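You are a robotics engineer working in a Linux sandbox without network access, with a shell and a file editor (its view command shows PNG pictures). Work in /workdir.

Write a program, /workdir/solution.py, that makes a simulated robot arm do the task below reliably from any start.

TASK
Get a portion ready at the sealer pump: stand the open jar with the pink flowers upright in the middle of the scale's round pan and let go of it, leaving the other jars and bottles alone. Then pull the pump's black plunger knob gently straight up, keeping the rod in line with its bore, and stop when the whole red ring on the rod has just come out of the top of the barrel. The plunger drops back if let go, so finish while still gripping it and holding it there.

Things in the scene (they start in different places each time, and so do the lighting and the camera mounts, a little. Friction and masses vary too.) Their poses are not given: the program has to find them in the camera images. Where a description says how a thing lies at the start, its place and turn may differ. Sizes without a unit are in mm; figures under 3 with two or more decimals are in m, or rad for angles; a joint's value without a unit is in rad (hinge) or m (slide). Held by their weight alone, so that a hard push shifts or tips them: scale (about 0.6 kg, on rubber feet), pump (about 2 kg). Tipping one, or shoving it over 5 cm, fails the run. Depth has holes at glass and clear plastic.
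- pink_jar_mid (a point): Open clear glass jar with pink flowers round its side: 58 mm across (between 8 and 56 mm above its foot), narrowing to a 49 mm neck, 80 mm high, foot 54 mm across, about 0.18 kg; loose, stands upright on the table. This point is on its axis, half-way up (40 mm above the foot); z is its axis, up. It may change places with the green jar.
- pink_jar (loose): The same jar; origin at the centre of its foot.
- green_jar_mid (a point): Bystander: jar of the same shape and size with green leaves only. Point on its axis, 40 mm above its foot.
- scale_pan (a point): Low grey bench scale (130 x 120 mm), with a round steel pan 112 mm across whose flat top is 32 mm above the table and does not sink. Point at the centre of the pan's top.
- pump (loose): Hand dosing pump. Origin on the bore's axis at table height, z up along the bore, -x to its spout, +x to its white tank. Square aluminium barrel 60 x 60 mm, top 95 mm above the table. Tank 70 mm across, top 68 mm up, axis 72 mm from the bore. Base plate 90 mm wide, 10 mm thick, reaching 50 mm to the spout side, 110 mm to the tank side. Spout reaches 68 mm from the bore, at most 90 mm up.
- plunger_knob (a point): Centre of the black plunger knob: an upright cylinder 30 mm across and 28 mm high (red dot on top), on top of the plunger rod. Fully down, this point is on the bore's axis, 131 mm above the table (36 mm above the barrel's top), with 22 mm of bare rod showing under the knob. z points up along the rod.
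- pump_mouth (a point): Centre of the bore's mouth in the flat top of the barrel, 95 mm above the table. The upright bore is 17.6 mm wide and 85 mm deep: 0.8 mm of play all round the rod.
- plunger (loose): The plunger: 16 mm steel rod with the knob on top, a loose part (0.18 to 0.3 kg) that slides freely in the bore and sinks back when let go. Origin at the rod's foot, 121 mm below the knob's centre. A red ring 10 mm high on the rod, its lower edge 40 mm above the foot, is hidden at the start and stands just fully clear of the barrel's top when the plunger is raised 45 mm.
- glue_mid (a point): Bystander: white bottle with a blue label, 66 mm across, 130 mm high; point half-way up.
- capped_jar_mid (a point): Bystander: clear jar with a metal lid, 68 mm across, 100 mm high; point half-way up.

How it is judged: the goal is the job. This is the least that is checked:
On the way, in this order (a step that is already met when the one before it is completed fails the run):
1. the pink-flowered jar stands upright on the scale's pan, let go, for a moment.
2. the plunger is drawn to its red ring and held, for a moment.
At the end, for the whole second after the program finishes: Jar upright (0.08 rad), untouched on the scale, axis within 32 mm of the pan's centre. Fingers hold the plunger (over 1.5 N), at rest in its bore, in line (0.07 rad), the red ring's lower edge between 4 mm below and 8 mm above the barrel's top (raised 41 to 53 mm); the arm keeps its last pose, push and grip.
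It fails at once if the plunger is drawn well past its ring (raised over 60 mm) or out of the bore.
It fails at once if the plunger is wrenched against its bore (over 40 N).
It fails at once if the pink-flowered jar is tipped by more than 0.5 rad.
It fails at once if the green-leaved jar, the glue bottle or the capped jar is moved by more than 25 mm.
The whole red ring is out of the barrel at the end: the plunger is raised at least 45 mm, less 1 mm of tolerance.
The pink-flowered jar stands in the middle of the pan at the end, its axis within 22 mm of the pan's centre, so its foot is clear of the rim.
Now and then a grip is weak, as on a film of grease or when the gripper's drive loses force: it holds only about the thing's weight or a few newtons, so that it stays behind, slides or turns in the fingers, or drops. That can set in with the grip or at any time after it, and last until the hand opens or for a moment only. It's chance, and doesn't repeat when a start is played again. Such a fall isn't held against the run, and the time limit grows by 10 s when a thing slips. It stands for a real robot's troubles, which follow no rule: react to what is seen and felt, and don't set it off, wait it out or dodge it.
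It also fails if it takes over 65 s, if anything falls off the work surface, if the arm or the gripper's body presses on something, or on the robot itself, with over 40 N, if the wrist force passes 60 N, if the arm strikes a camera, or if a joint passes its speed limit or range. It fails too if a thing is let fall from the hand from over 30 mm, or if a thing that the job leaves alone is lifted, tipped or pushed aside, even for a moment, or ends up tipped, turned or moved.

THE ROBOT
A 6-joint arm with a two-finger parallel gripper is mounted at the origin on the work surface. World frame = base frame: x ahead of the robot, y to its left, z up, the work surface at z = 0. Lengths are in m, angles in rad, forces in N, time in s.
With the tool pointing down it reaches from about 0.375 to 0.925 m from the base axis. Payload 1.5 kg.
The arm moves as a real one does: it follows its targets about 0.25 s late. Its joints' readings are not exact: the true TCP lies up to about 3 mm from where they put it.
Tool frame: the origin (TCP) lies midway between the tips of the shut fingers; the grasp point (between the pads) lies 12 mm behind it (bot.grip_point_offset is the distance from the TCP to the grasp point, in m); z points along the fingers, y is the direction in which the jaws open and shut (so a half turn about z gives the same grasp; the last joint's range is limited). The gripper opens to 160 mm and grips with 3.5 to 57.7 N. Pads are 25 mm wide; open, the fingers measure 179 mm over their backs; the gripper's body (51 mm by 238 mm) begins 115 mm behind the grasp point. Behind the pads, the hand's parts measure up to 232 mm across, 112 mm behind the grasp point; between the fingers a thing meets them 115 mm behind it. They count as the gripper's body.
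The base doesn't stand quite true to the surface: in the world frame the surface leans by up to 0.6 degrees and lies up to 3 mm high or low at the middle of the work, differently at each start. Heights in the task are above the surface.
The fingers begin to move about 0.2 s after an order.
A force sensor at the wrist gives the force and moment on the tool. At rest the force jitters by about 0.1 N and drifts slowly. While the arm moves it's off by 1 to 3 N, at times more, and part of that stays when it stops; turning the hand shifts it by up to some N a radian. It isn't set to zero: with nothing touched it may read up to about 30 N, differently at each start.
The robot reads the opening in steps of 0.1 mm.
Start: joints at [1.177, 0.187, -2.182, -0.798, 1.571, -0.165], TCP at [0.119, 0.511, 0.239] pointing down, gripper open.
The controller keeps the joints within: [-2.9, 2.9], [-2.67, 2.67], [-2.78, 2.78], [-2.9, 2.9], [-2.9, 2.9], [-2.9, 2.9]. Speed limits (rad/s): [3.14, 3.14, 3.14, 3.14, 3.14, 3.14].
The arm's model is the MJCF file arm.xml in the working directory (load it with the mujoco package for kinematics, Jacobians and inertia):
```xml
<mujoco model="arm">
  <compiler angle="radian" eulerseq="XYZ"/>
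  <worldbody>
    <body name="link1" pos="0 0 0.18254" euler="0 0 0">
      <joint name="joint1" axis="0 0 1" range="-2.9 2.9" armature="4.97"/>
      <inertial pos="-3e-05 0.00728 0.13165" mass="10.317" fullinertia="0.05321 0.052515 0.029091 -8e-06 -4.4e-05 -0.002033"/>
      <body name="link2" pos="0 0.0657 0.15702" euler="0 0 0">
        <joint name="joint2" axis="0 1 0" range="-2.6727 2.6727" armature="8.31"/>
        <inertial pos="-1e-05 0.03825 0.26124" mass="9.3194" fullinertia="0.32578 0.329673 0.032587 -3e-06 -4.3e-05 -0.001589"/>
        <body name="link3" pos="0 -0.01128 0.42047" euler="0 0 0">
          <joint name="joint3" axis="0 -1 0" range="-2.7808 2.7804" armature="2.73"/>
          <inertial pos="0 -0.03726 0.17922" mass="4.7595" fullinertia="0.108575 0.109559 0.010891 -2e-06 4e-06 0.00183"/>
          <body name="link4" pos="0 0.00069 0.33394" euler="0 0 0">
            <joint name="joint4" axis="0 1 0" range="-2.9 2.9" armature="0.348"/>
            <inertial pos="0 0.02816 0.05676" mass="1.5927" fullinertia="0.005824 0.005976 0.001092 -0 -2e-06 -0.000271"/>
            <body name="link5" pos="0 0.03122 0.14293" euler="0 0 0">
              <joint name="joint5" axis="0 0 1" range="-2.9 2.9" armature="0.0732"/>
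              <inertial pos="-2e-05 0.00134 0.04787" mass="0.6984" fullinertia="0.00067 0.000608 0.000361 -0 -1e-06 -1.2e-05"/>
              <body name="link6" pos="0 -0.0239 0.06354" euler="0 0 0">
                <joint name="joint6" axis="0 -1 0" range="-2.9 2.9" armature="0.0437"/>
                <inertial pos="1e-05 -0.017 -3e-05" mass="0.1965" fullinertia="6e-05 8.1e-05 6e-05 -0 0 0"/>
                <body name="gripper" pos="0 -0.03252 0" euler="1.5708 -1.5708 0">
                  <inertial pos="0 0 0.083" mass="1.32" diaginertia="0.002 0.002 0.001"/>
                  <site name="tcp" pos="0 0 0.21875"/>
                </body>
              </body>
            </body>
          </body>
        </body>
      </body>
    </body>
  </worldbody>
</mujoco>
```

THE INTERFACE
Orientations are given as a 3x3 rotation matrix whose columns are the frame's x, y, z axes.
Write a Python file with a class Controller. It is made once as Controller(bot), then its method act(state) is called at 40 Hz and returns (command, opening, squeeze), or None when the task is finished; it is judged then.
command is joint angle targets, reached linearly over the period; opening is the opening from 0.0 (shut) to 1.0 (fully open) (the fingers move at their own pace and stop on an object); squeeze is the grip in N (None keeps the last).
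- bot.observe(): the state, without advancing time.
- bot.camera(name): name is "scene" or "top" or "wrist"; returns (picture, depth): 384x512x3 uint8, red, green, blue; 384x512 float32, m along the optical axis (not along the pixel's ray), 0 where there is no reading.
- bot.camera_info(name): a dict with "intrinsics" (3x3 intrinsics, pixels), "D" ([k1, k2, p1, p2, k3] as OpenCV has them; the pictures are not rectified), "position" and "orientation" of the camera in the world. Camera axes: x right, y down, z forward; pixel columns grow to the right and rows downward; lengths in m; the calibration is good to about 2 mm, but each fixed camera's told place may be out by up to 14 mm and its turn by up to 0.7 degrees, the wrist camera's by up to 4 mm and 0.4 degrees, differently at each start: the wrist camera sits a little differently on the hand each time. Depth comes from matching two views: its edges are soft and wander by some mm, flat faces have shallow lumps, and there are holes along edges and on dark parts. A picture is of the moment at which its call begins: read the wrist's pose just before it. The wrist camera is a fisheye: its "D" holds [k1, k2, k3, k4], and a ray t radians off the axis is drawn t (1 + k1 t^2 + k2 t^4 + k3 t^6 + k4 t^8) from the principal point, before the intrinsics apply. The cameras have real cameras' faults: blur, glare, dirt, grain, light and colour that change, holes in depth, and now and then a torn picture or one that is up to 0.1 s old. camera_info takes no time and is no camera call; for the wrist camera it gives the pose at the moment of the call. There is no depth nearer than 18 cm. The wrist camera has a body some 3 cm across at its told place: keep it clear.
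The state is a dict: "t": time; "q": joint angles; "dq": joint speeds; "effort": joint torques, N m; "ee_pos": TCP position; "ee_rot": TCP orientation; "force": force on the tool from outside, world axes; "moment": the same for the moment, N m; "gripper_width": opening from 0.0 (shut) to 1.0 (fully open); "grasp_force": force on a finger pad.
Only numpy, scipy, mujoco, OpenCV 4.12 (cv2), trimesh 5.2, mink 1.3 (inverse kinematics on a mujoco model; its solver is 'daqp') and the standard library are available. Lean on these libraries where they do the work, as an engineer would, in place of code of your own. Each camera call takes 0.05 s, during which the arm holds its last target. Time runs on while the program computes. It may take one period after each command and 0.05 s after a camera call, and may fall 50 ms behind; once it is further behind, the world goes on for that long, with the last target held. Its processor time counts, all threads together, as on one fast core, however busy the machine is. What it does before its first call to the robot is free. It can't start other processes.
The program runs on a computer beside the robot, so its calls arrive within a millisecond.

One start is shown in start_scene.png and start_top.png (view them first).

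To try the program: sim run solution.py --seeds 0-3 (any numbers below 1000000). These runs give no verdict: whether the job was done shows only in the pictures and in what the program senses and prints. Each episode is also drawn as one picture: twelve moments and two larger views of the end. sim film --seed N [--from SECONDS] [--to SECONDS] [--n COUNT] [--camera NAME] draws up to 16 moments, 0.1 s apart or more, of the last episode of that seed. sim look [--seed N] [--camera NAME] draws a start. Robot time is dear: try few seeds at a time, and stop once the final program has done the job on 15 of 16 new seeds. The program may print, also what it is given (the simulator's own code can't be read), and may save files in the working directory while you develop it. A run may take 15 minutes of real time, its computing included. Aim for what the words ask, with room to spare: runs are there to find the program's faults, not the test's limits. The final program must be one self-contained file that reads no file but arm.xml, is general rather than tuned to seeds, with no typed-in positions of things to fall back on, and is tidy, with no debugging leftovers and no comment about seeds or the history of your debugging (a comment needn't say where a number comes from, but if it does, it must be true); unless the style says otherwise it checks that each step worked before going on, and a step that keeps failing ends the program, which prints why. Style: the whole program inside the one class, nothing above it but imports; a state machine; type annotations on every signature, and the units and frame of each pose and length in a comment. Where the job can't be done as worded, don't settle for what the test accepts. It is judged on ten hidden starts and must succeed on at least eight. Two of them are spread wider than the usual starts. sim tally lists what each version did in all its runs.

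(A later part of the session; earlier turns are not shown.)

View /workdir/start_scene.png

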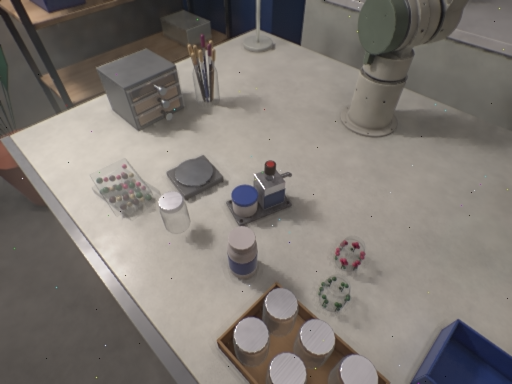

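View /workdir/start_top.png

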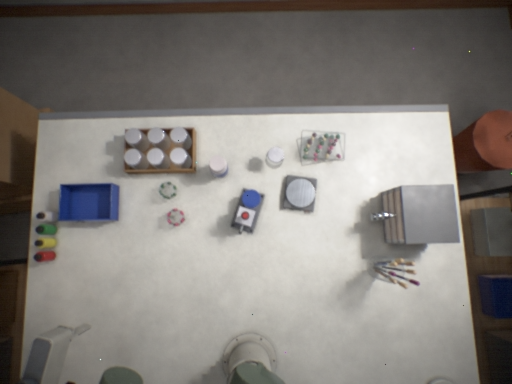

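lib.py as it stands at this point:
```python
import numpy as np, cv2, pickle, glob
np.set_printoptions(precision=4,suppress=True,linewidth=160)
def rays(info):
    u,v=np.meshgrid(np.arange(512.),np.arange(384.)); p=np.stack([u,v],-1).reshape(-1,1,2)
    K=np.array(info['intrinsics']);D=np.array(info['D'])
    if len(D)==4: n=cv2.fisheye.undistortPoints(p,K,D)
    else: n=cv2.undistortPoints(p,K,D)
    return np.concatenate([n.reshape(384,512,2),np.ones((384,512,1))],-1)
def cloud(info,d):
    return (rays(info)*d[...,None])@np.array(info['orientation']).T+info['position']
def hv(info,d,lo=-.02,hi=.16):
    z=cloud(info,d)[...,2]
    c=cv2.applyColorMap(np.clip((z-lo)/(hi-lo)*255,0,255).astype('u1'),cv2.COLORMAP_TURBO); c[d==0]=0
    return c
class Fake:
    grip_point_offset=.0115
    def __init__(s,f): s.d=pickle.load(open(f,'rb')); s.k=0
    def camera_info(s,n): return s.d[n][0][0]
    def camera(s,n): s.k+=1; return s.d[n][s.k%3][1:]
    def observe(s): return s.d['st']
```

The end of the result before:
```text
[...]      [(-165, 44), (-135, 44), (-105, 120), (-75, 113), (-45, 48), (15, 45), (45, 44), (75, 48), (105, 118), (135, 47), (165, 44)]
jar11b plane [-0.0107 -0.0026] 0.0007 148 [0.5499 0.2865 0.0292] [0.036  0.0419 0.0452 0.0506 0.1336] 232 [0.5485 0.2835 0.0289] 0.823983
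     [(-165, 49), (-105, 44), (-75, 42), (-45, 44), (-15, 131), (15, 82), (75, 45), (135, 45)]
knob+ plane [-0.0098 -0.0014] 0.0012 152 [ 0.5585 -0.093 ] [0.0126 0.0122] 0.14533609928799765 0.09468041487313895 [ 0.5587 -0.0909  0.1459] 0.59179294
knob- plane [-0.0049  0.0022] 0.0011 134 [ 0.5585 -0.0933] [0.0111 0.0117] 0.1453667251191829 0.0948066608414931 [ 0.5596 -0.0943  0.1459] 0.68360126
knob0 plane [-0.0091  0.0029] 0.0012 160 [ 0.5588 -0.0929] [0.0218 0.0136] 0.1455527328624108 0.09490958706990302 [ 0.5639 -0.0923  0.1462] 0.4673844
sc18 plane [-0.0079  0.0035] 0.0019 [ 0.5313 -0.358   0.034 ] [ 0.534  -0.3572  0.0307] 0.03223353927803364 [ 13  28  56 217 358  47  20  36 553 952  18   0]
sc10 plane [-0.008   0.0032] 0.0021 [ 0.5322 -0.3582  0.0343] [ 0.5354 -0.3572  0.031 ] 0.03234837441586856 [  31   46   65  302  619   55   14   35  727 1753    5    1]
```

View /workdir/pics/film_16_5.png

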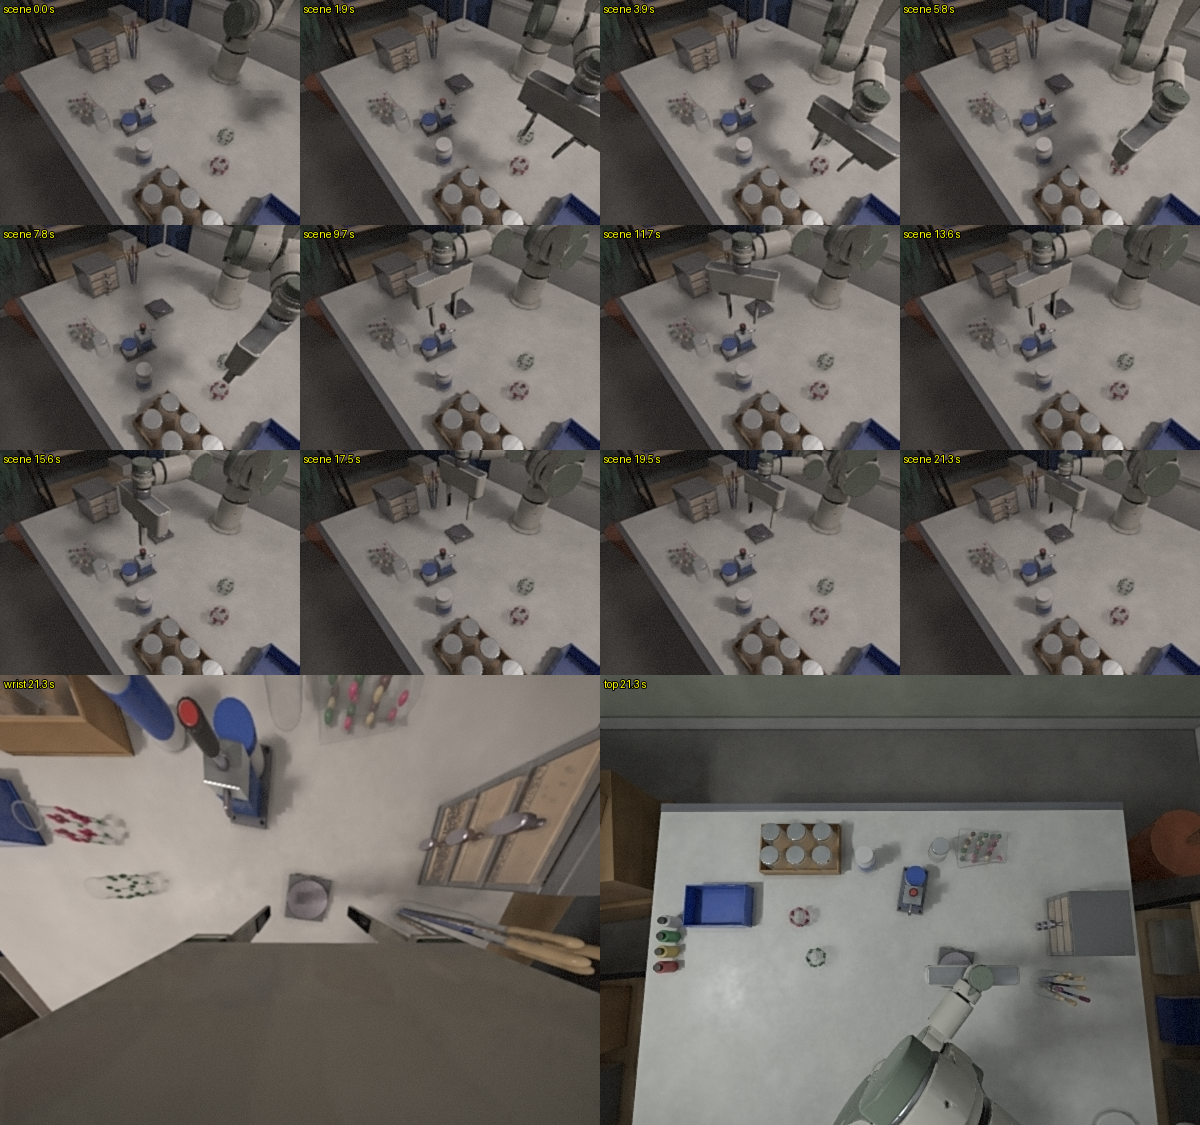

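```bash
cd /workdir; cat > solution.py <<'E'
from collections import Counter
from itertools import product
from types import SimpleNamespace
from typing import Any, Callable, Generator, Optional

import cv2
import mink
import mujoco
import numpy as np
from scipy import ndimage, optimize
from scipy.interpolate import BPoly
from scipy.spatial.distance import cdist


class Controller:
    """Stands the pink jar on the scale, then draws the pump's plunger to its red ring.

    A state machine: each state is a generator that yields once per control period and
    returns the name of the next state.

    Units are m, rad, N and s. Points are in the world (base) frame unless a comment says
    otherwise; a "height" is above the table. A "pose" is [x, y, z, yaw] of the TCP in the
    world frame, with the fingers square to the table and yaw the heading of the tool's x axis.
    """

    State = Generator[None, None, str]
    Motion = Generator[None, None, bool]
    Pause = Generator[None, None, None]

    PERIOD = 0.025                      # s
    MAX_FAILURES = 4                    # of any one step

    # The things, m.
    JAR_RADIUS = 0.029
    JAR_HEIGHT = 0.080
    FLOWER_RADIUS = 0.0283              # the ring of flowers, about the jar's axis
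    FLOWER_HEIGHT = 0.044               # above the jar's foot
    PAN_RADIUS = 0.056
    PAN_HEIGHT = 0.032                  # above the table
    BARREL_HEIGHT = 0.095               # above the table
    KNOB_RADIUS = 0.015
    KNOB_TOP = 0.145                    # above the table, plunger fully down
    DRAW = 0.048                        # up the bore; the red ring is clear from 0.045

    # The hand.
    FULL_GAP = 0.160                    # m between the pads
    LOOK_GAP = 0.120                    # m, keeps the fingers out of the camera's way
    JAR_GAP = 0.084                     # m
    KNOB_GAP = 0.056                    # m
    JAR_TCP = 0.034                     # m, TCP above the foot of the gripped jar
    KNOB_TCP = 0.027                    # m, TCP below the top of the gripped knob
    SOFT_SQUEEZE = 5.0                  # N
    FIRM_SQUEEZE = 18.0                 # N

    # Motion.
    TRAVEL_Z = 0.190                    # m, world z of the TCP when the empty hand travels
    REACH = (0.385, 0.900)              # m from the base's axis
    TURN_RATE = 1.3                     # rad/s, mean over a move
    JOINT_RATE = 2.6                    # rad/s, cap on the joint targets

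    # The map: a grid over the table in world xy.
    CELL = 0.004                        # m
    MAP_CORNER = (0.15, -0.70)          # m
    MAP_SHAPE = (210, 350)              # cells

    def __init__(self, bot: Any) -> None:
        cv2.setNumThreads(1)
        model = mujoco.MjModel.from_xml_path("arm.xml")
        self.arm = mink.Configuration(model)
        self.tcp_task = mink.FrameTask("tcp", "site", position_cost=1.0, orientation_cost=1.0)
        self.joint_limits = [mink.ConfigurationLimit(model, min_distance_from_limits=0.01)]
        self.grid = self.MAP_CORNER + self.CELL * np.moveaxis(np.indices(self.MAP_SHAPE), 0, -1)
        radius = np.linalg.norm(self.grid, axis=-1)
        self.in_reach = (radius > self.REACH[0] - 0.05) & (radius < self.REACH[1] + 0.05)

        self.bot = bot
        self.sensed = bot.observe()
        self.arm.update(np.array(self.sensed["q"]))
        heading = np.asarray(self.sensed["ee_rot"])[:, 0]
        self.home = np.r_[self.sensed["ee_pos"], np.arctan2(heading[1], heading[0])]  # pose
        self.target = self.home.copy()          # commanded pose
        self.gap = self.LOOK_GAP                # commanded opening, m
        self.squeeze = self.SOFT_SQUEEZE        # commanded grip, N

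        self.pixel_rays: dict[str, np.ndarray] = {}     # camera frame, scaled to z = 1
        self.camera_shift = np.zeros(3)         # wrist camera's true less told place, tool frame, m
        self.up = np.array([0.0, 0.0, 1.0])     # the table's normal, world
        self.mapped: dict[str, np.ndarray] = {}     # things as the top camera has them, world xy, m
        self.map_errors: dict[str, np.ndarray] = {}     # wrist camera's xy less the mapped xy, m
        self.obstacles = np.zeros((0, 3))       # mapped columns [x, y, height], m
        self.knob = np.zeros(3)                 # centre of the lowered knob's top, world, m
        self.pan = np.zeros(3)                  # centre of the pan's top, world, m
        self.jar = np.zeros(3)                  # where the jar's foot stands or is to, world, m
        self.route = np.zeros((0, 4))           # poses along which the jar is carried
        self.held = "jar"                       # what was gripped last: "jar" or "knob"
        self.held_mark = np.zeros(3)            # its flowers' or dot's centre, tool frame, m
        self.held_gap = 0.0                     # the opening on it, m
        self.slide = 0.0                        # how far it has slid down in the fingers, m
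        self.next_glance = 0.0                  # time of the next look at it, s
        self.force_zero = np.zeros(3)           # world, N

        self.states: dict[str, Callable[[], Controller.State]] = {
            "survey": self._survey,
            "calibrate": self._calibrate,
            "find pan": self._find_pan,
            "find jar": self._find_jar,
            "grip jar": self._grip_jar,
            "carry jar": self._carry_jar,
            "rescue jar": self._rescue_jar,
            "set jar down": self._set_jar_down,
            "grip knob": self._grip_knob,
            "draw plunger": self._draw_plunger,
            "return plunger": self._return_plunger,
        }
        self.failures: Counter[str] = Counter()
        self.state = "survey"
        self.running = self._survey()

    def act(self, state: dict[str, Any]) -> Optional[tuple[np.ndarray, float, float]]:
        """Runs the state machine for one period; it ends in "done" or "failed"."""
        self.sensed = state
        while self.state in self.states:
            try:
                next(self.running)
            except StopIteration as end:
                self.state = end.value
                if self.state in self.states:
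                    self.running = self.states[self.state]()
            else:
                return self._joint_targets(), self.gap / self.FULL_GAP, self.squeeze
        return None

    def _retry(self, why: str, then: str) -> str:
        """Counts a failure of the running state; gives the state to go on with."""
        self.failures[self.state] += 1
        if self.failures[self.state] >= self.MAX_FAILURES:
            print(f"Giving up, '{self.state}' keeps failing: {why}.")
            return "failed"
        print(f"'{self.state}' failed at {self.sensed['t']:.1f} s: {why}; next: '{then}'.")
        return then

    # ------------------------------------------------------------------ states

    def _survey(self) -> State:
        """Maps the table with the fixed cameras, the arm out of their way."""
        if not np.allclose(self.target, self.home):
            yield from self._move(self.home)
        yield
        missing = self._map_table(self._look("top"), self._look("scene"))
        if missing:
            return self._retry(f"the fixed cameras show no {missing}", "survey")
        return "calibrate"

    def _calibrate(self) -> State:
        """Looks at the knob twice, half a turn apart, which cancels the camera's mounting error."""
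        xy = self.mapped["knob"]
        dots, slopes = [], []
        for turn in (np.pi / 2, -np.pi / 2):
            yield from self._move(np.r_[xy, self.TRAVEL_Z, np.arctan2(xy[1], xy[0]) + turn])
            view = self._look("wrist")
            table = self._fit_table(view, xy, 0.25)
            dot = self._see_dot(view, np.r_[xy, table @ np.r_[xy, 1] + self.KNOB_TOP], 0.04)
            if dot is None:
                return self._retry("the knob's red dot is not in sight", "survey")
            dots.append(dot)
            slopes.append(table[:2])
        error = (dots[0] - dots[1]) / 2 * [1, 1, 0]
        if np.linalg.norm(error) > 0.009:
            return self._retry("two looks at the knob disagree", "calibrate")
        self.camera_shift += error @ self.sensed["ee_rot"]
        self.knob = np.mean(dots, axis=0)
        self.map_errors["knob"] = self.knob[:2] - xy
        normal = np.r_[-np.mean(slopes, axis=0), 1.0]
        self.up = normal / np.linalg.norm(normal)
        return "find pan"

    def _find_pan(self) -> State:
        """Measures the pan from above, before the jar is in the camera's way."""
        xy = self._correct_map(self.mapped["pan"])
        yield from self._hover(xy, self._best_yaw(np.r_[xy, self.TRAVEL_Z], self.LOOK_GAP, 0.0))
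        pan = self._see_pan(self._look("wrist"), xy)
        if pan is None:
            return self._retry("the scale's pan is not in sight", "survey")
        self.pan = pan
        self.map_errors["pan"] = pan[:2] - self.mapped["pan"]
        self.jar = np.r_[self._correct_map(self.mapped["jar"]), 0.0]
        return "find jar"

    def _find_jar(self) -> State:
        """Measures the standing jar; the plunger comes next once it is in the middle of the pan."""
        yield from self._hover(self.jar[:2], self._jar_pose(self.jar)[3])
        view = self._look("wrist")
        flowers = self._see_flowers(view, self.jar + self.FLOWER_HEIGHT * self.up, 0.16)
        if flowers is None:
            return self._retry("the pink flowers are not in sight", "survey")
        if np.linalg.norm(flowers[:2] - self.jar[:2]) > 0.025:
            yield from self._hover(flowers[:2], self.target[3])
            view = self._look("wrist")
        foot = self._see_standing_jar(view, flowers[:2])
        if foot is None:
            self.jar[:2] = flowers[:2]
            return self._retry("the pink jar is not seen standing upright", "find jar")
        self.jar = foot
        self.map_errors.setdefault("jar", foot[:2] - self.mapped["jar"])
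        off_centre = np.linalg.norm(foot[:2] - self.pan[:2])
        if off_centre > 0.010:
            return "grip jar"
        print(f"The jar stands {off_centre * 1000:.1f} mm from the pan's centre.")
        return "grip knob"

    def _grip_jar(self) -> State:
        """Takes the jar round its straight part."""
        self.held = "jar"
        flowers = self.jar + self.FLOWER_HEIGHT * self.up
        if (yield from self._grip(self._jar_pose(self.jar), self.JAR_GAP, self.JAR_RADIUS, flowers)):
            return "carry jar"
        yield from self._let_go(self.JAR_GAP)
        return self._retry("the fingers did not close on the jar", "find jar")

    def _carry_jar(self) -> State:
        """Lifts the jar and brings it over the pan, watching the grip."""
        route = self._plan_route(self.target, self._jar_pose(self.pan))
        if route is None:
            yield from self._let_go(self.JAR_GAP)
            return self._retry("there is no clear way to the scale", "survey")
        self.route = route
        if ((yield from self._move(route[0], 0.09, self._is_slipping))
                and (yield from self._follow(route, 0.19, self._is_slipping))):
            self.jar = self.pan.copy()
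            return "set jar down"
        return self._retry("the jar slipped", "rescue jar")

    def _rescue_jar(self) -> State:
        """Takes a slipping jar to the nearest spot on its route where it can stand."""
        if self._finger_gap() < self.JAR_RADIUS:
            self.jar = np.r_[self.sensed["ee_pos"][:2], 0.0]
            yield from self._let_go(self.JAR_GAP)
            return "find jar"
        xy = self.route[:, :2]
        free = cdist(xy, self._correct_map(self.obstacles[:, :2])).min(axis=1) > 2 * self.JAR_RADIUS
        free[[0, -1]] = True
        distance = np.linalg.norm(xy - self.target[:2], axis=1)
        here, spot = distance.argmin(), np.where(free, distance, np.inf).argmin()
        if spot != here:
            way = self.route[np.linspace(here, spot, abs(spot - here) + 1).round().astype(int)]
            way[:, 2] += max(self.slide, 0.0)
            yield from self._follow(np.vstack([self.target, way[1:]]), 0.19)
        on_pan = np.linalg.norm(xy[spot] - self.pan[:2]) < self.PAN_RADIUS
        self.jar = np.r_[self.target[:2], self.pan[2] if on_pan else self.jar[2]]
        return "set jar down"

    def _set_jar_down(self) -> State:
        """Lowers the jar until its foot is borne and lets go; "find jar" checks the result."""
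        yield from self._lower(self.jar + self.JAR_TCP * self.up)
        yield from self._let_go(self.JAR_GAP)
        return "find jar"

    def _grip_knob(self) -> State:
        """Measures the knob again and takes it, in line with the bore."""
        yaw = self._best_yaw(self.knob - self.KNOB_TCP * self.up, self.KNOB_GAP, self.target[3])
        yield from self._hover(self.knob[:2], yaw)
        dot = self._see_dot(self._look("wrist"), self.knob, 0.03)
        if dot is None:
            return self._retry("the knob's red dot is not in sight", "grip knob")
        pose = np.r_[dot - self.KNOB_TCP * self.up, yaw]
        self.held = "knob"
        if (yield from self._grip(pose, self.KNOB_GAP, self.KNOB_RADIUS, dot)):
            return "draw plunger"
        yield from self._let_go(self.KNOB_GAP)
        return self._retry("the fingers did not close on the knob", "grip knob")

    def _draw_plunger(self) -> State:
        """Pulls up the bore, giving way to side forces, then checks that the plunger stays up."""
        bottom = np.array(self.sensed["ee_pos"])
        rises = np.diff(self.DRAW * self._ease(2.0), prepend=0.0)   # m in each period
        for rise in np.r_[rises, np.zeros(round(0.8 / self.PERIOD))]:
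            self.target[:3] += rise * self.up
            self._give_way()
            yield
            if self._is_slipping():
                return self._retry("the knob slipped", "return plunger")
            if self._is_blocked():
                return self._retry("the plunger binds", "return plunger")
        slide = self._see_slide(5)
        if slide is None or abs(slide) > 0.002:
            return self._retry("the knob has crept in the fingers", "return plunger")
        drawn = (self.sensed["ee_pos"] - bottom) @ self.up - slide
        if abs(drawn - self.DRAW) > 0.0025:
            return self._retry("the plunger is not at its ring", "return plunger")
        print(f"Done: holding the plunger {drawn * 1000:.1f} mm up.")
        return "done"

    def _return_plunger(self) -> State:
        """Puts the plunger back down, so that it does not drop when the hand opens."""
        yield from self._lower(self._on_axis(self.knob[2] - self.KNOB_TCP)[:3])
        yield from self._let_go(self.KNOB_GAP)
        return "grip knob"

    # ---------------------------------------------------------------- handling

    def _grip(self, pose: np.ndarray, gap: float, radius: float, mark: np.ndarray) -> Motion:
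        """Comes down to a pose, open by gap (m), and closes on a cylinder of this radius (m).

        mark is where its flowers or dot should be (world, m). True if it is felt and seen held.
        """
        self.gap = gap
        above = pose + np.r_[(self.target[2] - pose[2]) * self.up, 0.0]
        yield from self._move(above)
        yield from self._zero_force()
        if not (yield from self._move(pose, 0.10, self._is_blocked)):
            return False
        yield from self._zero_force()
        self.gap, self.squeeze = 0.0, self.SOFT_SQUEEZE
        deadline = self.sensed["t"] + 1.5
        while self._finger_gap() > 2 * radius + 0.002 and self.sensed["t"] < deadline:
            yield
        for share in self._ease(0.5):
            self.squeeze = self.SOFT_SQUEEZE + share * (self.FIRM_SQUEEZE - self.SOFT_SQUEEZE)
            self._give_way()
            yield
        yield from self._wait(0.25)
        self.held_gap, self.slide = self._finger_gap(), 0.0
        seen = self._see_mark(self._look("wrist", 5), mark)
        if seen is None or abs(self.held_gap - 2 * radius) > 0.004:
            return False
        self.held_mark = (seen - self.sensed["ee_pos"]) @ self.sensed["ee_rot"]
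        return not self._feels_loose()

    def _lower(self, rest: np.ndarray) -> Pause:
        """Lowers the held thing until it is borne.

        rest is where the TCP would then be (world, m) had the thing not slid in the fingers.
        """
        yield from self._settle()
        slide = self._see_slide(3)
        self.slide = self.slide if slide is None else slide
        if self._finger_gap() < self.held_gap / 2:
            return
        near = rest + (self.slide + 0.004) * self.up
        near[2] = min(near[2], self.target[2])
        yield from self._zero_force()
        if (yield from self._move(np.r_[near, self.target[3]], 0.06, self._is_blocked)):
            yield from self._zero_force()
            while self._push() @ self.up < 2.5 and self.target[2] > near[2] - 0.012:
                self.target[:3] -= 0.007 * self.PERIOD * self.up
                yield
        self.target[2] = self.sensed["ee_pos"][2]

    def _let_go(self, gap: float) -> Pause:
        """Opens to gap (m) and rises clear."""
        self.gap, self.squeeze = gap, self.SOFT_SQUEEZE
        deadline = self.sensed["t"] + 1.5
        while self._finger_gap() < gap - 0.004 and self.sensed["t"] < deadline:
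            yield
        yield from self._move(self._on_axis(max(self.TRAVEL_Z, self.target[2])), 0.16)

    def _give_way(self) -> None:
        """Shifts the target with any side force above the sensor's own error."""
        side = self._push()[:2]
        excess = side - np.clip(side, -1.0, 1.0)                    # N
        self.target[:2] += 0.0002 * self.PERIOD * excess            # 0.2 mm/s for each N

    def _zero_force(self) -> Pause:
        """Takes the wrist force, with the arm at rest, as the new zero."""
        readings = []
        for _ in range(4):
            yield
            readings.append(self.sensed["force"])
        self.force_zero = np.mean(readings, axis=0)

    def _push(self) -> np.ndarray:
        """The force on the tool since it was last zeroed: world, N."""
        return self.sensed["force"] - self.force_zero

    def _finger_gap(self) -> float:
        """The measured opening, m."""
        return self.sensed["gripper_width"] * self.FULL_GAP

    def _is_blocked(self) -> bool:
        """True if the hand meets more force than moving and lifting account for."""
        return bool(np.linalg.norm(self._push()) > 10.0)

    def _feels_loose(self) -> bool:
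        """True if the grip has lost force or the fingers have closed further."""
        return (self.sensed["grasp_force"] < 0.4 * self.FIRM_SQUEEZE
                or self._finger_gap() < self.held_gap - 0.002)

    def _is_slipping(self) -> bool:
        """Feels the grip each period and glances at it now and then; a bad glance is repeated."""
        if self._feels_loose():
            return True
        if self.sensed["t"] < self.next_glance:
            return False
        self.next_glance = self.sensed["t"] + 0.3
        for frames in (1, 3):
            slide = self._see_slide(frames)
            if slide is not None:
                self.slide = slide
                if abs(slide) < 0.005:
                    return False
        return True

    # ------------------------------------------------------------------ motion

    def _joint_targets(self) -> np.ndarray:
        """The joint angles (rad) for the target pose, limited in rate."""
        y_axis = np.cross(-self.up, [np.cos(self.target[3]), np.sin(self.target[3]), 0.0])
        y_axis /= np.linalg.norm(y_axis)
        turn = mink.SO3.from_matrix(np.column_stack([np.cross(y_axis, -self.up), y_axis, -self.up]))
        self.tcp_task.set_target(mink.SE3.from_rotation_and_translation(turn, self.target[:3]))
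        before = self.arm.q.copy()
        for _ in range(3):
            step = mink.solve_ik(self.arm, [self.tcp_task], 1.0, "daqp", damping=1e-6,
                                 limits=self.joint_limits)
            self.arm.integrate_inplace(step, 1.0)
        change = self.arm.q - before
        excess = np.abs(change).max() / (self.JOINT_RATE * self.PERIOD)
        self.arm.update(before + change / max(excess, 1.0))
        return self.arm.q.copy()

    def _hover(self, xy: np.ndarray, yaw: float) -> Pause:
        """Brings the empty hand over a point (world xy, m) to look at it."""
        self.gap = self.LOOK_GAP
        yield from self._move(np.r_[xy, self.TRAVEL_Z, yaw])

    def _move(self, pose: np.ndarray, speed: float = 0.35,
              stop: Optional[Callable[[], bool]] = None) -> Motion:
        """Goes to a pose on an arc about the base, which stays within reach; speed in m/s."""
        path = self._curve(np.array([self._polar(self.target), self._polar(pose)]))
        return (yield from self._follow(path, speed, stop))

    def _follow(self, path: np.ndarray, speed: float,
                stop: Optional[Callable[[], bool]] = None) -> Motion:
        """Follows poses at a mean speed (m/s) and settles; False if stop() cut it short."""
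        legs = np.diff(path, axis=0)
        times = np.maximum(np.linalg.norm(legs[:, :3], axis=1) / speed,
                           np.abs(legs[:, 3]) / self.TURN_RATE)
        times = np.r_[0.0, np.cumsum(times + 1e-9)]
        for share in self._ease(max(times[-1], 0.3)):
            self.target = np.array([np.interp(share * times[-1], times, axis) for axis in path.T])
            yield
            if stop is not None and stop():
                return False
        return (yield from self._settle(stop))

    def _settle(self, stop: Optional[Callable[[], bool]] = None) -> Motion:
        """Waits for the arm to catch up with its target; False if stop() cut it short."""
        deadline = self.sensed["t"] + 1.2
        while np.abs(self.sensed["q"] - self.arm.q).max() > 0.002 and self.sensed["t"] < deadline:
            yield
            if stop is not None and stop():
                return False
        return True

    def _wait(self, duration: float) -> Pause:
        """Holds the targets for a time (s)."""
        for _ in range(round(duration / self.PERIOD)):
            yield

    def _ease(self, duration: float) -> np.ndarray:
        """A smooth rise from 0 to 1 over a time (s), one value for each period."""
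        share = np.linspace(0.0, 1.0, round(duration / self.PERIOD) + 1)[1:]
        return share * share * (3 - 2 * share)

    def _on_axis(self, z: float) -> np.ndarray:
        """The target pose shifted along the table's normal to a world z (m)."""
        return self.target + np.r_[(z - self.target[2]) / self.up[2] * self.up, 0.0]

    @staticmethod
    def _polar(pose: np.ndarray) -> np.ndarray:
        """A pose as [radius (m), azimuth (rad), z (m), yaw (rad)] about the base's axis."""
        return np.r_[np.hypot(pose[0], pose[1]), np.arctan2(pose[1], pose[0]), pose[2:]]

    @staticmethod
    def _curve(controls: np.ndarray) -> np.ndarray:
        """Poses along the Bezier curve with these polar control poses."""
        radius, azimuth, z, yaw = BPoly(controls[:, None], [0, 1])(np.linspace(0, 1, 41)).T
        return np.column_stack([radius * np.cos(azimuth), radius * np.sin(azimuth), z, yaw])

    # ---------------------------------------------------------------- planning

    def _correct_map(self, xy: np.ndarray) -> np.ndarray:
        """Mapped points (world xy, m) shifted by the errors measured at the things near them."""
        places = [self.mapped[name] for name in self.map_errors]
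        weights = 1 / (cdist(np.atleast_2d(xy), places, "sqeuclidean") + 1e-6)
        shifts = weights @ list(self.map_errors.values()) / weights.sum(axis=1, keepdims=True)
        return xy + shifts.reshape(xy.shape)

    def _clearance(self, poses: np.ndarray, gap: float, load: float = 0.0) -> np.ndarray:
        """For each pose, the distance (m) from the hand to the nearest obstacle.

        The hand is open by gap (m); load is how far a held jar hangs below the TCP (m).
        """
        near = self.obstacles[cdist(self.obstacles[:, :2], poses[::4, :2]).min(axis=1) < 0.19]
        offset = self._correct_map(near[:, :2])[None] - poses[:, None, :2]
        cos, sin = np.cos(poses[:, 3:]), np.sin(poses[:, 3:])
        along = offset[..., 0] * cos + offset[..., 1] * sin
        across = np.abs(offset[..., 0] * sin - offset[..., 1] * cos)
        above = poses[:, 2:3] - near[:, 2]
        # Boxes, tool frame, m: centre in x, half sizes in x and y, underside above the TCP.
        boxes = [(0.0, 0.016, gap / 2 + 0.013, 0.0),        # fingers
                 (0.0, 0.026, 0.119, 0.120),                # body
                 (0.075, 0.020, 0.040, 0.180)]              # camera
        squares = [np.maximum(np.abs(along - centre) - half_x, 0) ** 2
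                   + np.maximum(across - half_y, 0) ** 2 + np.maximum(above + underside, 0) ** 2
                   for centre, half_x, half_y, underside in boxes]
        if load:
            squares.append(np.maximum(np.hypot(along, across) - self.JAR_RADIUS, 0) ** 2
                           + np.maximum(above - load, 0) ** 2)
        return np.sqrt(np.min(squares, axis=(0, 2), initial=1.0))

    def _best_yaw(self, tcp: np.ndarray, gap: float, liked: float) -> float:
        """The yaw (rad) near liked that leaves room for the hand at tcp (world, m), open by gap."""
        yaws = liked + np.radians(np.arange(-180, 181, 5))
        yaws = yaws[np.abs(yaws - np.arctan2(tcp[1], tcp[0])) < 2.3]    # the last joint's range
        room = self._clearance(np.column_stack([np.tile(tcp, (len(yaws), 1)), yaws]), gap)
        return yaws[np.argmax(np.minimum(room, 0.035) - 0.003 * np.abs(yaws - liked))]

    def _jar_pose(self, foot: np.ndarray) -> np.ndarray:
        """The pose in which the hand holds a jar whose foot is at this point (world, m)."""
        tcp = foot + self.JAR_TCP * self.up
        return np.r_[tcp, self._best_yaw(tcp, self.JAR_GAP, self.target[3])]

    def _plan_route(self, start: np.ndarray, end: np.ndarray) -> Optional[np.ndarray]:
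        """The lowest, then shortest, clear level route for the jar from over one pose to another."""
        first, last = self._polar(start), self._polar(end)
        inner = min(self.REACH[0], first[0], last[0]) - 1e-6
        bends = list(product((0.0, 1 / 3), (-0.27, -0.18, -0.09, 0.0, 0.09, 0.18, 0.27)))
        routes = []
        for (share_a, out_a), (share_b, out_b) in product(bends, bends):    # out: radially, m
            route = self._curve(np.array([first,
                                          first + share_a * (last - first) + [out_a, 0, 0, 0],
                                          last + share_b * (first - last) + [out_b, 0, 0, 0],
                                          last]))
            radius = np.linalg.norm(route[:, :2], axis=1)
            if inner < radius.min() and radius.max() < self.REACH[1]:
                routes.append(route)
        lengths = [np.linalg.norm(np.diff(route[:, :2], axis=0), axis=1).sum() for route in routes]
        for lift, index in product((0.025, 0.080, 0.150), np.argsort(lengths)):     # m over the pan
            route = routes[index]
            route[:, 2] = end[2] + lift
            from_ends = cdist(route[:, :2], [start[:2], end[:2]]).min(axis=1)
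            margin = np.minimum(0.008 + 0.3 * from_ends, 0.028)                     # m
            margin[np.linalg.norm(route[:, :2] - end[:2], axis=1) < 0.15] *= 0.55   # over the scale
            if (self._clearance(route, 2 * self.JAR_RADIUS, self.JAR_TCP) > margin).all():
                return route
        return None

    # -------------------------------------------------------------- perception

    def _look(self, camera: str, frames: int = 3) -> SimpleNamespace:
        """The median of some frames, which drops torn ones.

        It holds the camera's origin and each pixel's ray and point (world, m), whether it
        has depth (solid), and its redness: 0 for grey or brown, towards 1 for red or pink.
        """
        info, hand = self.bot.camera_info(camera), self.bot.observe()
        pictures, depths = zip(*[self.bot.camera(camera) for _ in range(frames)])
        depth = self._median(depths)
        if camera not in self.pixel_rays:
            pixels = np.indices(depth.shape, float)[::-1].reshape(2, -1).T[:, None].copy()
            lens = cv2.fisheye if camera == "wrist" else cv2
            flat = lens.undistortPoints(pixels, np.array(info["intrinsics"]), np.array(info["D"]))
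            self.pixel_rays[camera] = np.dstack([flat.reshape(*depth.shape, 2).clip(-9, 9),
                                                 np.ones(depth.shape)]).astype(np.float32)
        origin = np.array(info["position"])
        if camera == "wrist":
            origin += hand["ee_rot"] @ self.camera_shift
        rays = cv2.transform(self.pixel_rays[camera], np.array(info["orientation"]))
        picture = self._median(pictures).astype(np.float32)
        table_colour = np.median(picture[120:240:4, 160:350:4], axis=(0, 1))
        red, green, blue = cv2.split(picture / (table_colour + 1))
        redness = (red - green - np.maximum(green - blue, 0)) / (red + green + 0.3)
        return SimpleNamespace(origin=origin, rays=rays, points=origin + rays * depth[..., None],
                               solid=depth > 0, redness=redness, hand=hand)

    @staticmethod
    def _median(images: tuple[np.ndarray, ...]) -> np.ndarray:
        """The median, pixel by pixel, of an odd number of images."""
        return np.partition(images, len(images) // 2, axis=0)[len(images) // 2]

    @staticmethod
    def _at_level(view: SimpleNamespace, z: float) -> np.ndarray:
        """Where each pixel's ray comes down to a world z (m): world xy, m."""
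        scale = (z - view.origin[2]) / np.minimum(view.rays[..., 2:], -1e-3)
        return view.origin[:2] + view.rays[..., :2] * scale

    @staticmethod
    def _within(points: np.ndarray, centre: np.ndarray, radius: float) -> np.ndarray:
        """Which points lie within a radius (m) of a centre, in world xy."""
        return (points[..., 0] - centre[0]) ** 2 + (points[..., 1] - centre[1]) ** 2 < radius ** 2

    def _fit_table(self, view: SimpleNamespace, xy: np.ndarray, radius: float) -> np.ndarray:
        """The table within a radius of a point, as [a, b, c] of z = a x + b y + c (world, m)."""
        points = view.points[::2, ::2][view.solid[::2, ::2]]
        points = points[self._within(points, xy, radius) & (np.abs(points[:, 2]) < 0.05)]
        design = np.column_stack([points[:, :2], np.ones(len(points))])
        plane = np.array([0.0, 0.0, np.median(points[:, 2])])
        for band in (0.015, 0.008, 0.005, 0.004):                   # m
            close = np.abs(design @ plane - points[:, 2]) < band
            plane = np.linalg.lstsq(design[close], points[close, 2], rcond=None)[0]
        return plane

    def _ring_mean(self, cells: np.ndarray, inner: float, outer: float) -> np.ndarray:
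        """The mean of a map between two radii (m) round each of its cells."""
        size = int(outer / self.CELL) + 1
        radius = self.CELL * np.hypot(*np.mgrid[-size:size + 1, -size:size + 1])
        ring = ((radius >= inner) & (radius <= outer)).astype(np.float32)
        return cv2.filter2D(cells.astype(np.float32), -1, ring / ring.sum())

    def _to_map(self, xy: np.ndarray, values: np.ndarray) -> np.ndarray:
        """A map of the greatest value among the points (world xy, m) at each cell; -1 for none."""
        index = np.rint((xy - self.MAP_CORNER) / self.CELL).astype(int)
        inside = ((index >= 0) & (index < self.MAP_SHAPE)).all(axis=-1)
        cells = np.full(self.MAP_SHAPE, -1.0)
        np.maximum.at(cells, tuple(index[inside].T), values[inside].astype(float))
        nearest, source = ndimage.distance_transform_edt(cells == -1, return_indices=True)
        return np.where(nearest < 1.5, cells[tuple(source)], -1.0)

    def _map_table(self, top: SimpleNamespace, scene: SimpleNamespace) -> Optional[str]:
        """Maps the knob, the pan, the pink jar and the obstacles; names a thing it can't find."""
        table = self._fit_table(top, self.grid.mean(axis=(0, 1)), 0.5)
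        points = top.points[top.solid]
        height = self._to_map(points[:, :2], points[:, 2] - points[:, :2] @ table[:2] - table[2])
        level = self._at_level(top, np.mean(self.grid @ table[:2]) + table[2] + self.JAR_HEIGHT / 2)
        holes = self._to_map(level, ~top.solid) > 0
        ring = self._ring_mean

        # The pan is a low plateau on bare table; the knob a small peak on the barrel's top.
        fits = {"pan": (ring(np.abs(height - self.PAN_HEIGHT + 0.003) < 0.011, 0, self.PAN_RADIUS)
                        - ring(height > 0.015, 0.095, 0.105)
                        - ring(height < 0.012, self.PAN_RADIUS, 0.075) / 2),
                "knob": (ring(np.abs(height - self.KNOB_TOP + 0.005) < 0.018, 0, 0.011)
                         * ring(np.abs(height - self.BARREL_HEIGHT) < 0.016, 0.021, 0.030)
                         * ring(height < self.BARREL_HEIGHT - 0.01, 0.048, 0.056))}
        mapped = {}
        for name, fit in fits.items():
            if fit[self.in_reach].max() < 0.4:
                return name
            mapped[name] = self.grid[self.in_reach][fit[self.in_reach].argmax()]

        # An open glass jar is a ring of depth holes with no lid in it.
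        glass = (ring(holes, 0.020, 0.032) - ring(holes, 0.044, 0.056)
                 - ring(height > self.JAR_HEIGHT, 0, 0.020))
        jars = self.grid[(glass == ndimage.maximum_filter(glass, 15)) & (glass > 0.4)]
        pinkness = np.zeros(len(jars))
        for view, xy in ((top, level), (scene, self._at_level(scene, self.FLOWER_HEIGHT))):
            pinkness += [np.percentile(np.r_[view.redness[self._within(xy, jar, 0.04)], 0], 93)
                         for jar in jars]
        if pinkness.max(initial=0) < 0.08:
            return "pink jar"
        mapped["jar"] = jars[pinkness.argmax()]

        # Broad holes are clear things of unknown height; they count as high as a jar.
        unknown = ndimage.binary_opening(holes, np.ones((9, 9)))
        height[unknown] = np.maximum(height[unknown], self.JAR_HEIGHT)
        height[self._within(self.grid, mapped["jar"], self.JAR_RADIUS + 0.014)] = 0.0
        for jar in jars[~self._within(jars, mapped["jar"], self.JAR_RADIUS)]:
            height[self._within(self.grid, jar, self.JAR_RADIUS + 0.002)] = self.JAR_HEIGHT
        columns = np.dstack([self.grid, ndimage.maximum_filter(height, 2)])[::2, ::2]
        self.obstacles = columns[columns[..., 2] > 0.015]
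        self.mapped, self.map_errors = mapped, {}
        return None

    def _see_pan(self, view: SimpleNamespace, xy: np.ndarray) -> Optional[np.ndarray]:
        """The centre of the pan's top (world, m), sought in depth near a point (world xy, m)."""
        table = self._fit_table(view, xy, 0.25)
        height = view.points[..., 2] - view.points[..., :2] @ table[:2] - table[2]
        top = (view.solid & self._within(view.points, xy, 0.085)
               & (np.abs(height - self.PAN_HEIGHT) < 0.005))
        points = view.points[ndimage.binary_opening(top, np.ones((3, 3)))]
        if len(points) < 100:
            return None
        shape = cv2.moments(cv2.convexHull(points[:, :2].astype(np.float32)))
        if abs(np.sqrt(shape["m00"] / np.pi) - self.PAN_RADIUS) > 0.007:
            return None
        return np.r_[np.array([shape["m10"], shape["m01"]]) / shape["m00"], np.median(points[:, 2])]

    def _red_pixels(self, view: SimpleNamespace, centre: np.ndarray,
                    radius: float) -> tuple[np.ndarray, np.ndarray]:
        """A mask of what is red within a radius (m) of a point (world, m), at that point's level.

        With it comes every pixel's world xy (m) at that level.
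        """
        xy = self._at_level(view, centre[2])
        near = self._within(xy, centre, radius)
        strong = np.sort(np.r_[view.redness[near], np.zeros(25)])[-25]
        return near & (view.redness > max(strong / 2, 0.04)), xy

    def _see_dot(self, view: SimpleNamespace, guess: np.ndarray,
                 search: float) -> Optional[np.ndarray]:
        """The red dot's centre (world, m), level with a guess and within search (m) of it."""
        red, xy = self._red_pixels(view, guess, search + self.KNOB_RADIUS)
        labels, count = ndimage.label(red)
        if count == 0:
            return None
        blob = xy[labels == np.bincount(labels[red]).argmax()]
        shape = cv2.moments(cv2.convexHull(blob.astype(np.float32)))
        if not 0.5 < np.sqrt(shape["m00"] / np.pi) / self.KNOB_RADIUS < 1.1:
            return None
        return np.r_[np.array([shape["m10"], shape["m01"]]) / shape["m00"], guess[2]]

    def _see_flowers(self, view: SimpleNamespace, guess: np.ndarray,
                     search: float) -> Optional[np.ndarray]:
        """The flower ring's centre (world, m), level with a guess and within search (m) of it."""
        red, xy = self._red_pixels(view, guess, search + self.JAR_RADIUS + 0.005)
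        petals = xy[red] @ [1, 1j]                                  # world x + iy, m
        if len(petals) < 25:
            return None

        # Petals vote for centres; those all to one side of a centre, as in a red blob, cancel.
        steps = np.arange(-search, search, 0.005)
        centres = (guess[:2] @ [1, 1j] + steps[:, None] + 1j * steps).ravel()
        spokes = petals[::1 + len(petals) // 250] - centres[:, None]
        votes = np.abs(np.abs(spokes) - self.FLOWER_RADIUS) < 0.006
        score = votes.sum(axis=1) - np.abs((spokes * votes).sum(axis=1)) / self.FLOWER_RADIUS
        if score.max() < 15:
            return None
        best = centres[score.argmax()]
        petals = petals[np.abs(np.abs(petals - best) - self.FLOWER_RADIUS) < 0.014]

        def misfit(centre: np.ndarray) -> np.ndarray:
            return np.abs(petals - centre @ [1, 1j]) - self.FLOWER_RADIUS

        fit = optimize.least_squares(misfit, [best.real, best.imag], loss="soft_l1", f_scale=0.004)
        return np.r_[fit.x, guess[2]]

    def _see_standing_jar(self, view: SimpleNamespace, xy: np.ndarray) -> Optional[np.ndarray]:
        """The foot (world, m) of the jar near a point (world xy, m), if it stands upright."""
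        on_pan = self._within(xy, self.pan, self.PAN_RADIUS)
        floor = self.pan[2] if on_pan else self._fit_table(view, xy, 0.25) @ np.r_[xy, 1]
        centre = self._see_flowers(view, np.r_[xy, floor + self.FLOWER_HEIGHT], 0.025)
        if centre is None:
            return None
        red, level = self._red_pixels(view, centre, self.JAR_RADIUS + 0.012)
        radii = np.linalg.norm(level[red] - centre[:2], axis=1)
        if np.mean(np.abs(radii - self.FLOWER_RADIUS) < 0.006) < 0.8:
            return None
        return centre - self.FLOWER_HEIGHT * self.up

    def _see_mark(self, view: SimpleNamespace, guess: np.ndarray) -> Optional[np.ndarray]:
        """The centre (world, m) of the held thing's flowers or dot, level with a guess."""
        see = self._see_flowers if self.held == "jar" else self._see_dot
        return see(view, guess, 0.02)

    def _see_slide(self, frames: int) -> Optional[float]:
        """How far (m) the held thing has slid along the fingers, from its mark's parallax."""
        view = self._look("wrist", frames)
        mark = view.hand["ee_pos"] + view.hand["ee_rot"] @ self.held_mark
        seen = self._see_mark(view, mark)
        if seen is None:
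            return None
        then = (mark - view.origin) @ view.hand["ee_rot"]           # from the camera, tool frame
        now = (seen - view.origin) @ view.hand["ee_rot"]
        return float(now[2] * then[0] / now[0] - then[2])
E
cat > hook.py <<'E'

import pickle, time
_C = Controller
class Controller(_C):
    def __init__(s, bot):
        s.log=[]; s.pics=[]; s.last=None; s.sl=[]
        np.set_printoptions(precision=4,suppress=True,linewidth=200)
        outer=s
        class B:
            def observe(_): return bot.observe()
            def camera_info(_,n): return bot.camera_info(n)
            def camera(_,n):
                i=bot.camera_info(n); st=bot.observe(); r=bot.camera(n); outer.pics.append((outer.state,n,st,i,r[0],r[1])); return r
        super().__init__(B())
    def _see_slide(s,f):
        r=super()._see_slide(f); s.sl.append(None if r is None else round(r*1e3,1)); return r
    def act(s, st):
        if 'inject' in globals(): inject(s, st)
        r=super().act(st)
        if 'alter' in globals() and r is not None: r=alter(s, st, r)
        s.log.append((st,s.state,s.target.copy(),s.gap,s.squeeze,s._push()))
        if s.state!=s.last:
            L=[l for l in s.log if l[1]==s.last]
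            x=''
            if s.last=='calibrate': x=f'shift {s.camera_shift*1e3} up {s.up} knob {s.knob}'
            if s.last=='find pan': x=f'pan {s.pan}'
            if s.last=='find jar' and s.state=='grip jar': x=f'jar {s.jar} err {np.array(list(s.map_errors.values())).ravel().round(3)}'
            if s.last in('grip jar','grip knob'): x=f'mark {s.held_mark*1e3} gap {s.held_gap:.4f} F {st["grasp_force"]:.1f} push {s._push().round(1)} yaw {s.target[3]:.2f}'
            if s.last=='carry jar' and len(s.route): x=f'z {s.route[0,2]:.3f}'
            if s.last=='draw plunger': x=f'push {s._push().round(1)} max {np.abs([l[5] for l in L]).max(0).round(1)}'
            if x or s.sl: print(f'{st["t"]:.1f} end {s.last}: {x}', s.sl or '')
            s.sl=[]; s.last=s.state
        if r is None:
            for k in range(3): s.bot.camera('scene')
            n=f'data/r_{time.time():.2f}.pkl'; print(n); pickle.dump((s.log,s.pics,dict(knob=s.knob,pan=s.pan,jar=s.jar,route=s.route,obs=s.obstacles,shift=s.camera_shift)),open(n,'wb'))
        return r
E
python -c "
from lib import *; from solution import *; import time
for f in sorted(glob.glob('data/p_*')):
    c=Controller(Fake(f)); t=time.process_time(); m=c._map_table(c._look('top'),c._look('scene')); t1=time.process_time()
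    c.map_errors={'knob':np.zeros(2)}; c.target[3]=0
    a=c._jar_pose(np.r_[c.mapped['jar'],0]); c.target=a; b=c._jar_pose(np.r_[c.mapped['pan'],.032]); t2=time.process_time(); r=c._plan_route(a,b); t3=time.process_time()
    c._look('wrist',1); t4=time.process_time(); c._see_slide(1); t5=time.process_time(); c._see_slide(5); t6=time.process_time()
    print(m,c.mapped['knob'],a,b,len(c.obstacles),c._clearance(a[None],.084),c._clearance(b[None],.084),r[20],np.array([t1-t,t3-t2,t5-t4,t6-t5]).round(3))
"
```

```text
None [0.642 0.056] [0.642  0.216  0.034  0.7854] [ 0.55   -0.288   0.066   0.7854] 3461 [0.0329] [0.0276] [ 0.5321 -0.0967  0.146   0.7854] [0.193 0.511 0.008 0.033]
None [0.522 0.032] [0.458 0.412 0.034 0.   ] [ 0.55   -0.212   0.066  -0.4363] 3304 [0.0714] [0.0286] [ 0.3965  0.0178  0.091  -0.2727] [0.193 0.135 0.008 0.032]
None [0.614 0.036] [0.642 0.332 0.034 0.   ] [ 0.51   -0.336   0.066  -0.1745] 3409 [0.068] [0.0287] [ 0.4973 -0.0262  0.146  -0.0873] [0.208 0.66  0.01  0.033]
None [ 0.522 -0.02 ] [0.478 0.208 0.034 0.   ] [ 0.602 -0.388  0.066  0.   ] 3422 [0.0737] [0.0274] [ 0.6167 -0.0501  0.146   0.    ] [0.215 0.511 0.008 0.034]
None [ 0.626 -0.056] [0.566 0.332 0.034 0.   ] [ 0.378 -0.2    0.066  0.   ] 3485 [0.089] [0.0272] [ 0.4434 -0.0468  0.091   0.    ] [0.211 0.011 0.009 0.033]
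None [ 0.554 -0.088] [0.546  0.288  0.034  1.2217] [ 0.518  -0.356   0.066   1.2217] 3381 [0.0233] [0.0284] [ 0.4197 -0.0245  0.091   1.2217] [0.209 0.113 0.008 0.03 ]
None [ 0.618 -0.068] [0.362 0.216 0.034 0.   ] [ 0.59  -0.232  0.066  0.   ] 3529 [1.] [0.0271] [0.4251 0.0348 0.091  0.    ] [0.213 0.013 0.007 0.03 ]
None [0.402 0.132] [ 0.426   0.268   0.034  -0.6981] [ 0.59   -0.384   0.066  -1.0472] 3672 [0.0374] [0.0294] [ 0.5361 -0.0041  0.146  -0.8727] [0.216 0.515 0.009 0.033]
None [ 0.59  -0.064] [0.55  0.176 0.034 0.   ] [ 0.434 -0.228  0.066  0.   ] 3387 [0.122] [0.0285] [ 0.4646 -0.0405  0.091   0.    ] [0.222 0.013 0.009 0.034]
None [0.602 0.024] [0.51  0.196 0.034 0.   ] [ 0.386  -0.344   0.066   0.4363] 3331 [0.065] [0.0271] [ 0.4567 -0.0833  0.091   0.2182] [0.22  0.013 0.008 0.034]
None [0.602 0.088] [0.522 0.34  0.034 0.   ] [ 0.526 -0.328  0.066  0.   ] 3450 [0.0375] [0.0265] [0.5202 0.0051 0.146  0.    ] [0.205 0.46  0.008 0.032]
None [ 0.634 -0.096] [0.426 0.328 0.034 0.   ] [ 0.498  -0.26    0.066  -0.0873] 3439 [0.1082] [0.0293] [ 0.4666  0.1091  0.091  -0.0327] [0.223 0.013 0.009 0.032]
None [ 0.598 -0.036] [0.426 0.148 0.034 0.   ] [ 0.49  -0.176  0.066  0.   ] 3304 [1.] [0.0279] [0.4419 0.0353 0.091  0.    ] [0.203 0.01  0.008 0.031]
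None [0.578 0.06 ] [0.65  0.284 0.034 0.   ] [ 0.594 -0.136  0.066  0.   ] 3417 [0.06] [0.0282] [0.6618 0.1157 0.146  0.    ] [0.197 0.54  0.01  0.03 ]
```

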